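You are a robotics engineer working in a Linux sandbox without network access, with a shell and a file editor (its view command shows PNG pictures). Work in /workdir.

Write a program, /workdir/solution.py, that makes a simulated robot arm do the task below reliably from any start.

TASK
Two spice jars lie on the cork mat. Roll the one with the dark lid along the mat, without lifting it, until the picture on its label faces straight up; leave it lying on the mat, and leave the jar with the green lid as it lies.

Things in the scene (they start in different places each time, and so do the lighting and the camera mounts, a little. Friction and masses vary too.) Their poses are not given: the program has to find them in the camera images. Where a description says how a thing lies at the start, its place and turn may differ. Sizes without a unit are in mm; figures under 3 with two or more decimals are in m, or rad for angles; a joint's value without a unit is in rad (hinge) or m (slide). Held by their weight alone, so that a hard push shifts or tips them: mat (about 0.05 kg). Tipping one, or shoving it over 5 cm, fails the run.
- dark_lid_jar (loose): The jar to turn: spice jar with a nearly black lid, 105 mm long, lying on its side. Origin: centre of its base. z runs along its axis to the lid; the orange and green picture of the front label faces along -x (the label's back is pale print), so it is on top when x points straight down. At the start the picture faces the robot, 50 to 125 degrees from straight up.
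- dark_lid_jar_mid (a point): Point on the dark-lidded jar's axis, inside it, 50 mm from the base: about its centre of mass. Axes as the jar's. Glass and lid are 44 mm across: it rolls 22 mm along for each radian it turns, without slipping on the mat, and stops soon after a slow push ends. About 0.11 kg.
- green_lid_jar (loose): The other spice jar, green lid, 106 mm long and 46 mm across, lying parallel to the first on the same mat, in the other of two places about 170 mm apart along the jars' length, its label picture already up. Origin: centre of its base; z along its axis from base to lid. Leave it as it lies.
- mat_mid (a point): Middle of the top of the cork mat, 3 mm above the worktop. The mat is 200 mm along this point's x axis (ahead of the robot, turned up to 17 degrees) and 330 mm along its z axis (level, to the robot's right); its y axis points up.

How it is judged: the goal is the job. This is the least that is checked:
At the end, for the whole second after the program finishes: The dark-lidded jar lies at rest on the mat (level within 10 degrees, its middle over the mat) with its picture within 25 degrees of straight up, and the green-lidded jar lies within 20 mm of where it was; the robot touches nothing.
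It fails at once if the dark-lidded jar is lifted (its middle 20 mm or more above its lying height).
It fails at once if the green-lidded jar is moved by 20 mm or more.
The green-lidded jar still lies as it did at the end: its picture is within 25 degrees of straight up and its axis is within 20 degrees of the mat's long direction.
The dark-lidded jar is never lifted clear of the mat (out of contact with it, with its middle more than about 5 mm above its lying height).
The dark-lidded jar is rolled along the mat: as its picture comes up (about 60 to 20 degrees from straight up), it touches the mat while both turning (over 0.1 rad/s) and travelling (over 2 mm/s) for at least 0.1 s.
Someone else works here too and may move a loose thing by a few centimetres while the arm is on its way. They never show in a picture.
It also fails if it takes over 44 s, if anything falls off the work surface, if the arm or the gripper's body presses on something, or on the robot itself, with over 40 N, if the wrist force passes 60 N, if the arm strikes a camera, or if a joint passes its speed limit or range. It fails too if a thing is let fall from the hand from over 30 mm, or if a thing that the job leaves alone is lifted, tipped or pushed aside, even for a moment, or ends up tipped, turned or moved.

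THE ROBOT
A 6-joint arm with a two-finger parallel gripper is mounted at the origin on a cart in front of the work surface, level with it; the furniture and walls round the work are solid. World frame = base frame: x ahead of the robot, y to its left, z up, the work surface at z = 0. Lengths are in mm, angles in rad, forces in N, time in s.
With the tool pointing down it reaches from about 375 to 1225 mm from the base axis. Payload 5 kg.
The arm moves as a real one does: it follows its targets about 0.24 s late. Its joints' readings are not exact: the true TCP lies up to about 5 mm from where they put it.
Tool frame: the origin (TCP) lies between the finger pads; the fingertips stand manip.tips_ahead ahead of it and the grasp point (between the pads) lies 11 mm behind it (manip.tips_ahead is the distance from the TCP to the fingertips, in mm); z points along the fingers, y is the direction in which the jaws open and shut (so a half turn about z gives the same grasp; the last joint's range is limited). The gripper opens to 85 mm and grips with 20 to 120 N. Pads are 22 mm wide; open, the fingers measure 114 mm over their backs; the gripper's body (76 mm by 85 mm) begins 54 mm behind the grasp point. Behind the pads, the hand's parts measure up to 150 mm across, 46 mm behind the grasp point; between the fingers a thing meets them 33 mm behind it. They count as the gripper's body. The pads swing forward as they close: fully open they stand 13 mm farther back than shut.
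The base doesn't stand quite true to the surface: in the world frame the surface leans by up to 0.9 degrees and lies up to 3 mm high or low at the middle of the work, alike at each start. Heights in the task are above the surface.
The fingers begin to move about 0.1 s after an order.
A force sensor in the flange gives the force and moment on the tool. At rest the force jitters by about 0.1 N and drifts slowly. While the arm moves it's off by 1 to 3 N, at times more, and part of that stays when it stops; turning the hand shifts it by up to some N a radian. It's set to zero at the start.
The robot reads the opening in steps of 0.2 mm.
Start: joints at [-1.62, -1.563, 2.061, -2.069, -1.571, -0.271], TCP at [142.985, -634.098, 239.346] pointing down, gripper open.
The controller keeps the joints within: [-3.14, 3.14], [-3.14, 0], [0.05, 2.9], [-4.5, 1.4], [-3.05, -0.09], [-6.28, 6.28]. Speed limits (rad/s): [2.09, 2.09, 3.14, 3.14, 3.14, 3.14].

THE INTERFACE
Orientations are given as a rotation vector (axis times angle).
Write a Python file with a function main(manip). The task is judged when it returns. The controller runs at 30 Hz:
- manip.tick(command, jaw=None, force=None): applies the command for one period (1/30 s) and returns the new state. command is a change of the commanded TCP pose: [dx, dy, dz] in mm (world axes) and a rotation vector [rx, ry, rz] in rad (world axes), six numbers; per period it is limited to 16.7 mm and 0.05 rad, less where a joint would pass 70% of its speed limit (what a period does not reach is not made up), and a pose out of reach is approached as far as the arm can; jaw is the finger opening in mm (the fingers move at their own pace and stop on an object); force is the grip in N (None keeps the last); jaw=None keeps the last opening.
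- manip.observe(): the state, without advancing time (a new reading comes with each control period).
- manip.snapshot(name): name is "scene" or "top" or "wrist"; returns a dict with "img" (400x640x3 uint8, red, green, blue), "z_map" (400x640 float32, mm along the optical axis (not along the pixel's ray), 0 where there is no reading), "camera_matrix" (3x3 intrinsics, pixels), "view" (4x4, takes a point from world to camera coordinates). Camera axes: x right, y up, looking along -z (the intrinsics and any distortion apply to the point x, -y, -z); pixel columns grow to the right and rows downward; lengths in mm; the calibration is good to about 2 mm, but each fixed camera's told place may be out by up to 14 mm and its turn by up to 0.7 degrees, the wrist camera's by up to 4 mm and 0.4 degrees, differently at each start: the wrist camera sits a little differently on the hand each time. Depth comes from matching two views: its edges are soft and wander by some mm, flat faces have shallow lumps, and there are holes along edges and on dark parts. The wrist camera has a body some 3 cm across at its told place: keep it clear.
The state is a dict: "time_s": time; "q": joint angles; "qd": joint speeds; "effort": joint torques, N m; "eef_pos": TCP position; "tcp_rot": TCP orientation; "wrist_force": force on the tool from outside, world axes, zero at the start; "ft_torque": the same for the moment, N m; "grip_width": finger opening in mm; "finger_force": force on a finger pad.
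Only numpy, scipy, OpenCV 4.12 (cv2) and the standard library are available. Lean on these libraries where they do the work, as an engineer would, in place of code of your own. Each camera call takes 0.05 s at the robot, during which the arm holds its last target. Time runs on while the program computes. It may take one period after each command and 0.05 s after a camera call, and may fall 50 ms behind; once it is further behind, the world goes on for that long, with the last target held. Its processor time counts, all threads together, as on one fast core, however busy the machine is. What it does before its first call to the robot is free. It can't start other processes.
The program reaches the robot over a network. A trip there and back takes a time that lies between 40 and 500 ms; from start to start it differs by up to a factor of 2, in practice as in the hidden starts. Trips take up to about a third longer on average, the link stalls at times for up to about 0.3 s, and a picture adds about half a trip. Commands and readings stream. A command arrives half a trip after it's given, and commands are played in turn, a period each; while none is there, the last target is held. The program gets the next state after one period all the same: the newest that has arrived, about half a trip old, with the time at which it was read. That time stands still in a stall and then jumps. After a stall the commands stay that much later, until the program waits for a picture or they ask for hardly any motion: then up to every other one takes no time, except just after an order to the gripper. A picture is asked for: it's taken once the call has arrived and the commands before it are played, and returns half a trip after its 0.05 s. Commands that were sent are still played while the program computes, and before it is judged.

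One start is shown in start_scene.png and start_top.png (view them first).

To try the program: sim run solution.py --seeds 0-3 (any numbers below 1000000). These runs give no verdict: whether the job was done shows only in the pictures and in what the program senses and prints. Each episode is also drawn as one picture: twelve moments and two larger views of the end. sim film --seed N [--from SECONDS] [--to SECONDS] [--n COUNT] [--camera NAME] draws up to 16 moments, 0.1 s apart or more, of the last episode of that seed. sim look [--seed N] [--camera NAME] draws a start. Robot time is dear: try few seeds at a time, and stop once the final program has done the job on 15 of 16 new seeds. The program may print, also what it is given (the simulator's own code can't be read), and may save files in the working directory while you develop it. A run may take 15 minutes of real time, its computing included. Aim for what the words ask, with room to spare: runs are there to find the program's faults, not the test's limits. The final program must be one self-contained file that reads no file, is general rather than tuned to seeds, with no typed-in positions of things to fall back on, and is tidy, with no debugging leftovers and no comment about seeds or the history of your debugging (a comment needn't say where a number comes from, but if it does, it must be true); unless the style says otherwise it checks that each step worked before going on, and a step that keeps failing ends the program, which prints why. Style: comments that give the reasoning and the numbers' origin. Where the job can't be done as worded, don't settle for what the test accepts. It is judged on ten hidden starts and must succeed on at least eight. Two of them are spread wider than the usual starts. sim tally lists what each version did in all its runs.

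View /workdir/start_scene.png

View /workdir/start_top.png

```bash
cd /workdir; ls -la; sim --help; sim run --help; sim look --help; sim film --help; nproc; python3 -c "import matplotlib; print(matplotlib.__version__)"
```

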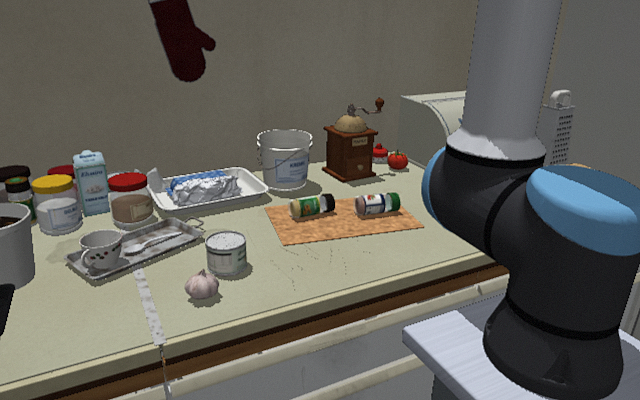

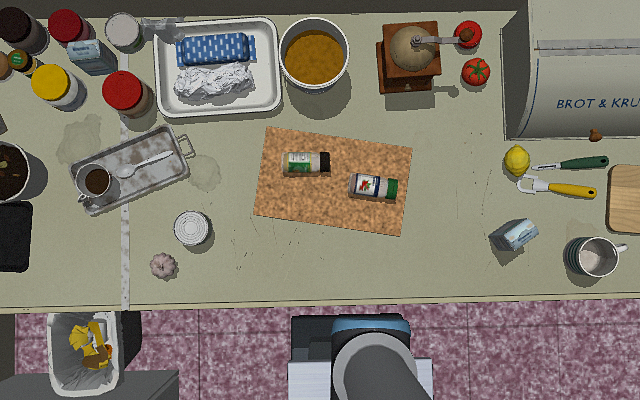

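```text
total 904
drwxr-xr-x  3 agent agent   4096 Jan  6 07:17 .
drwxr-xr-x 23 root  root    4096 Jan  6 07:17 ..
drwxr-xr-x  2 agent agent   4096 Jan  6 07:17 pics
-rw-r--r--  1 agent agent 424437 Jan  1  1970 start_scene.png
-rw-r--r--  1 agent agent 484104 Jan  1  1970 start_top.png
usage: sim [-h] {run,look,film,tally} ...

positional arguments:
  {run,look,film,tally}

options:
  -h, --help            show this help message and exit
usage: sim run [-h] [--seeds SEEDS] [--film] program

positional arguments:
  program

options:
  -h, --help     show this help message and exit
  --seeds SEEDS
  --film
usage: sim look [-h] [--seed SEED] [--camera CAMERA]

options:
  -h, --help       show this help message and exit
  --seed SEED
  --camera CAMERA
usage: sim film [-h] [--seed SEED] [--from START] [--to STOP] [--n N]
                [--camera CAMERA]

options:
  -h, --help       show this help message and exit
  --seed SEED
  --from START
  --to STOP
  --n N
  --camera CAMERA
4
Traceback (most recent call last):
  File "<string>", line 1, in <module>
    import matplotlib; print(matplotlib.__version__)
    ^^^^^^^^^^^^^^^^^
ModuleNotFoundError: No module named 'matplotlib'
```

```bash
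cd /workdir; mkdir -p d; cat > probe.py <<'E'
import numpy as np, pickle, time, os
def main(manip):
    s=manip.observe(); print(s, manip.tips_ahead, [a for a in dir(manip) if not a.startswith('__')])
    out={}
    for n in ("top","scene","wrist"):
        out[n]=manip.snapshot(n); print(n, manip.observe()['time_s'], out[n]['camera_matrix'], np.linalg.inv(out[n]['view']), out[n].keys())
    out['s']=s
    k=len(os.listdir('d'))
    pickle.dump(out,open(f'd/p{k}.pkl','wb'))
E
sim run probe.py --seeds 0-3; ls d pics
```

```text
seed 0: ran (2.12 s)
  peaks (forces smoothed over 0.04 s; joint_speed as a share of its limit): {'wrist_N': 0.04, 'joint_speed': 0.0}
  printed:
    {'time_s': 0.0, 'q': array([-1.62000112, -1.56330045,  2.06120216, -2.06879947, -1.5707991 ,
           -0.27100329]), 'qd': array([ 8.70604493e-04, -8.73871008e-04, -1.85086497e-03, -1.27818902e-03,
           -1.29073088e-03, -1.24774850e-05]), 'effort': array([ 2.61671396e-01, -4.19468047e+01, -4.13770563e+01, -4.14835853e+00,
            3.76311811e-03,  1.57003165e-02]), 'eef_pos': array([ 142.98426989, -634.09660467,  239.34502572]), 'tcp_rot': array([ 2.45358113e+00, -1.96189121e+00,  8.97301763e-05]), 'wrist_force': array([0., 0., 0.]), 'ft_torque': array([-4.56221050e-05, -6.41917592e-04,  3.88302627e-04]), 'finger_force': 0.0, 'grip_width': 85.428} 8.0 ['Unreachable', 'observe', 'snapshot', 'tick', 'tips_ahead']
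    top 0.1917 [[623.3993529    0.         325.52702079]
     [  0.         623.3993529  202.51158113]
     [  0.           0.           1.        ]] [[-2.99435275e-03  9.98534920e-01 -5.40282027e-02  4.49273735e+02]
     [-9.99977312e-01 -2.66391812e-03  6.18694558e-03  1.08047384e+02]
     [ 6.03395450e-03  5.40455028e-02  9.98520243e-01  1.36920438e+03]
     [ 0.00000000e+00  0.00000000e+00  0.00000000e+00  1.00000000e+00]] dict_keys(['img', 'z_map', 'camera_matrix', 'view'])
    scene 0.4667 [[487.26124271   0.         327.79621346]
     [  0.         487.26124271 204.90606298]
     [  0.           0.           1.        ]] [[-5.05270121e-01  3.36512283e-01 -7.94645574e-01 -3.50287900e+02]
     [-8.62632143e-01 -2.22383919e-01  4.54324970e-01  5.36040692e+02]
     [-2.38304635e-02  9.15043647e-01  4.02650261e-01  4.69706864e+02]
     [ 0.00000000e+00  0.00000000e+00  0.00000000e+00  1.00000000e+00]] dict_keys(['img', 'z_map', 'camera_matrix', 'view'])
    wrist 0.7167 [[319.00257886   0.         315.61420308]
     [  0.         319.00257886 204.66431383]
     [  0.           0.           1.        ]] [[-9.75334101e-01  2.08519629e-01  7.24082553e-02  1.79247171e+02]
     [-2.20732968e-01 -9.22238195e-01 -3.17417184e-01 -7.12603829e+02]
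     [ 5.89945043e-04 -3.25570693e-01  9.45517517e-01  3.73824754e+02]
     [ 0.00000000e+00  0.00000000e+00  0.00000000e+00  1.00000000e+00]] dict_keys(['img', 'z_map', 'camera_matrix', 'view'])
seed 1: ran (2.05 s)
  peaks (forces smoothed over 0.04 s; joint_speed as a share of its limit): {'wrist_N': 0.04, 'joint_speed': 0.0}
  printed:
    {'time_s': 0.0, 'q': array([-1.6199996 , -1.56329906,  2.06120004, -2.06880098, -1.57079867,
           -0.27099927]), 'qd': array([-0.00076386,  0.00027831, -0.00150226, -0.00039286,  0.00325748,
            0.00204984]), 'effort': array([ 2.70129351e-01, -4.19979499e+01, -4.13577523e+01, -4.14256627e+00,
            4.68629724e-02,  3.64199921e-02]), 'eef_pos': array([ 142.98527234, -634.09807555,  239.34565307]), 'tcp_rot': array([ 2.45357745e+00, -1.96189330e+00,  9.23379496e-05]), 'wrist_force': array([0., 0., 0.]), 'ft_torque': array([0.00744019, 0.00495984, 0.00280355]), 'finger_force': 0.0, 'grip_width': 85.428} 8.0 ['Unreachable', 'observe', 'snapshot', 'tick', 'tips_ahead']
    top 0.1917 [[623.3993529    0.         325.52702079]
     [  0.         623.3993529  202.51158113]
     [  0.           0.           1.        ]] [[-1.90168069e-02  9.99363772e-01 -3.01730414e-02  4.39138982e+02]
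     [-9.99801931e-01 -1.88306302e-02  6.44252844e-03  1.00320547e+02]
     [ 5.87025214e-03  3.02895814e-02  9.99523927e-01  1.35842436e+03]
     [ 0.00000000e+00  0.00000000e+00  0.00000000e+00  1.00000000e+00]] dict_keys(['img', 'z_map', 'camera_matrix', 'view'])
    scene 0.4083 [[487.26124271   0.         327.79621346]
     [  0.         487.26124271 204.90606298]
     [  0.           0.           1.        ]] [[-4.71414923e-01  3.50032859e-01 -8.09472031e-01 -3.30663730e+02]
     [-8.81904594e-01 -1.90748019e-01  4.31114231e-01  5.56736027e+02]
     [-3.50103964e-03  9.17110785e-01  3.98617049e-01  4.64576338e+02]
     [ 0.00000000e+00  0.00000000e+00  0.00000000e+00  1.00000000e+00]] dict_keys(['img', 'z_map', 'camera_matrix', 'view'])
    wrist 0.6417 [[319.00257886   0.         315.61420308]
     [  0.         319.00257886 204.66431383]
     [  0.           0.           1.        ]] [[-9.75334122e-01  2.08519568e-01  7.24081539e-02  1.79247520e+02]
     [-2.20732877e-01 -9.22238213e-01 -3.17417195e-01 -7.12603563e+02]
     [ 5.89870258e-04 -3.25570681e-01  9.45517522e-01  3.73822410e+02]
     [ 0.00000000e+00  0.00000000e+00  0.00000000e+00  1.00000000e+00]] dict_keys(['img', 'z_map', 'camera_matrix', 'view'])
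seed 2: ran (2.08 s)
  peaks (forces smoothed over 0.04 s; joint_speed as a share of its limit): {'wrist_N': 0.04, 'joint_speed': 0.0}
  printed:
    {'time_s': 0.0, 'q': array([-1.61999755, -1.56329901,  2.06120102, -2.06879961, -1.57080033,
           -0.27099805]), 'qd': array([-0.00105861, -0.00119738,  0.00201911,  0.00055829,  0.00211222,
           -0.00175042]), 'effort': array([ 2.61811511e-01, -4.20323303e+01, -4.13785805e+01, -4.14913606e+00,
            7.30219434e-03, -2.79961616e-02]), 'eef_pos': array([ 142.98614993, -634.09683478,  239.34484771]), 'tcp_rot': array([ 2.45357902e+00, -1.96189289e+00,  8.80224754e-05]), 'wrist_force': array([0., 0., 0.]), 'ft_torque': array([-0.00011422,  0.0010809 ,  0.0008151 ]), 'finger_force': 0.0, 'grip_width': 85.428} 8.0 ['Unreachable', 'observe', 'snapshot', 'tick', 'tips_ahead']
    top 0.25 [[623.3993529    0.         325.52702079]
     [  0.         623.3993529  202.51158113]
     [  0.           0.           1.        ]] [[-3.06852598e-02  9.97977208e-01 -5.56768112e-02  4.32482768e+02]
     [-9.99528064e-01 -3.07176357e-02  2.74406352e-04  8.91666145e+01]
     [-1.43640872e-03  5.56589556e-02  9.98448806e-01  1.39630013e+03]
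     [ 0.00000000e+00  0.00000000e+00  0.00000000e+00  1.00000000e+00]] dict_keys(['img', 'z_map', 'camera_matrix', 'view'])
    scene 0.4833 [[487.26124271   0.         327.79621346]
     [  0.         487.26124271 204.90606298]
     [  0.           0.           1.        ]] [[-4.81825170e-01  3.56725932e-01 -8.00369362e-01 -3.57515423e+02]
     [-8.76266649e-01 -1.94976646e-01  4.40614194e-01  5.42189931e+02]
     [ 1.12517525e-03  9.13635987e-01  4.06531692e-01  4.70346587e+02]
     [ 0.00000000e+00  0.00000000e+00  0.00000000e+00  1.00000000e+00]] dict_keys(['img', 'z_map', 'camera_matrix', 'view'])
    wrist 0.6917 [[319.00257886   0.         315.61420308]
     [  0.         319.00257886 204.66431383]
     [  0.           0.           1.        ]] [[-9.75334146e-01  2.08519496e-01  7.24080402e-02  1.79250716e+02]
     [-2.20732772e-01 -9.22238215e-01 -3.17417263e-01 -7.12605414e+02]
     [ 5.89774002e-04 -3.25570722e-01  9.45517507e-01  3.73818424e+02]
     [ 0.00000000e+00  0.00000000e+00  0.00000000e+00  1.00000000e+00]] dict_keys(['img', 'z_map', 'camera_matrix', 'view'])
seed 3: ran (1.88 s)
  peaks (forces smoothed over 0.04 s; joint_speed as a share of its limit): {'wrist_N': 0.04, 'joint_speed': 0.0}
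  printed:
    {'time_s': 0.0, 'q': array([-1.61999903, -1.56329928,  2.0611995 , -2.06879979, -1.57079662,
           -0.27100007]), 'qd': array([-0.00144785,  0.0010426 ,  0.00077474,  0.00102878,  0.00021313,
           -0.00119537]), 'effort': array([ 2.29167248e-01, -4.20900928e+01, -4.13873674e+01, -4.10537847e+00,
            2.57073203e-02, -5.49419788e-03]), 'eef_pos': array([ 142.98621395, -634.09797117,  239.34598416]), 'tcp_rot': array([ 2.45358001e+00, -1.96189258e+00,  9.45431715e-05]), 'wrist_force': array([0., 0., 0.]), 'ft_torque': array([-0.00585725,  0.00091741,  0.00446513]), 'finger_force': 0.0, 'grip_width': 85.428} 8.0 ['Unreachable', 'observe', 'snapshot', 'tick', 'tips_ahead']
    top 0.15 [[623.3993529    0.         325.52702079]
     [  0.         623.3993529  202.51158113]
     [  0.           0.           1.        ]] [[-1.21997731e-02  9.99209981e-01 -3.78230132e-02  4.46791676e+02]
     [-9.99903253e-01 -1.19379986e-02  7.13918247e-03  8.92033160e+01]
     [ 6.68201130e-03  3.79064504e-02  9.99258951e-01  1.38950687e+03]
     [ 0.00000000e+00  0.00000000e+00  0.00000000e+00  1.00000000e+00]] dict_keys(['img', 'z_map', 'camera_matrix', 'view'])
    scene 0.3333 [[487.26124271   0.         327.79621346]
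     [  0.         487.26124271 204.90606298]
     [  0.           0.           1.        ]] [[-4.60475715e-01  3.62525893e-01 -8.10269766e-01 -3.45351923e+02]
     [-8.87187895e-01 -1.57804249e-01  4.33584429e-01  5.55697722e+02]
     [ 2.93215709e-02  9.18516628e-01  3.94293608e-01  4.75100776e+02]
     [ 0.00000000e+00  0.00000000e+00  0.00000000e+00  1.00000000e+00]] dict_keys(['img', 'z_map', 'camera_matrix', 'view'])
    wrist 0.5417 [[319.00257886   0.         315.61420308]
     [  0.         319.00257886 204.66431383]
     [  0.           0.           1.        ]] [[-9.75334137e-01  2.08519550e-01  7.24079982e-02  1.79248341e+02]
     [-2.20732810e-01 -9.22238128e-01 -3.17417489e-01 -7.12604557e+02]
     [ 5.89664559e-04 -3.25570934e-01  9.45517435e-01  3.73823289e+02]
     [ 0.00000000e+00  0.00000000e+00  0.00000000e+00  1.00000000e+00]] dict_keys(['img', 'z_map', 'camera_matrix', 'view'])
4 run
d:
p0.pkl
p1.pkl
p2.pkl
p3.pkl

pics:
```

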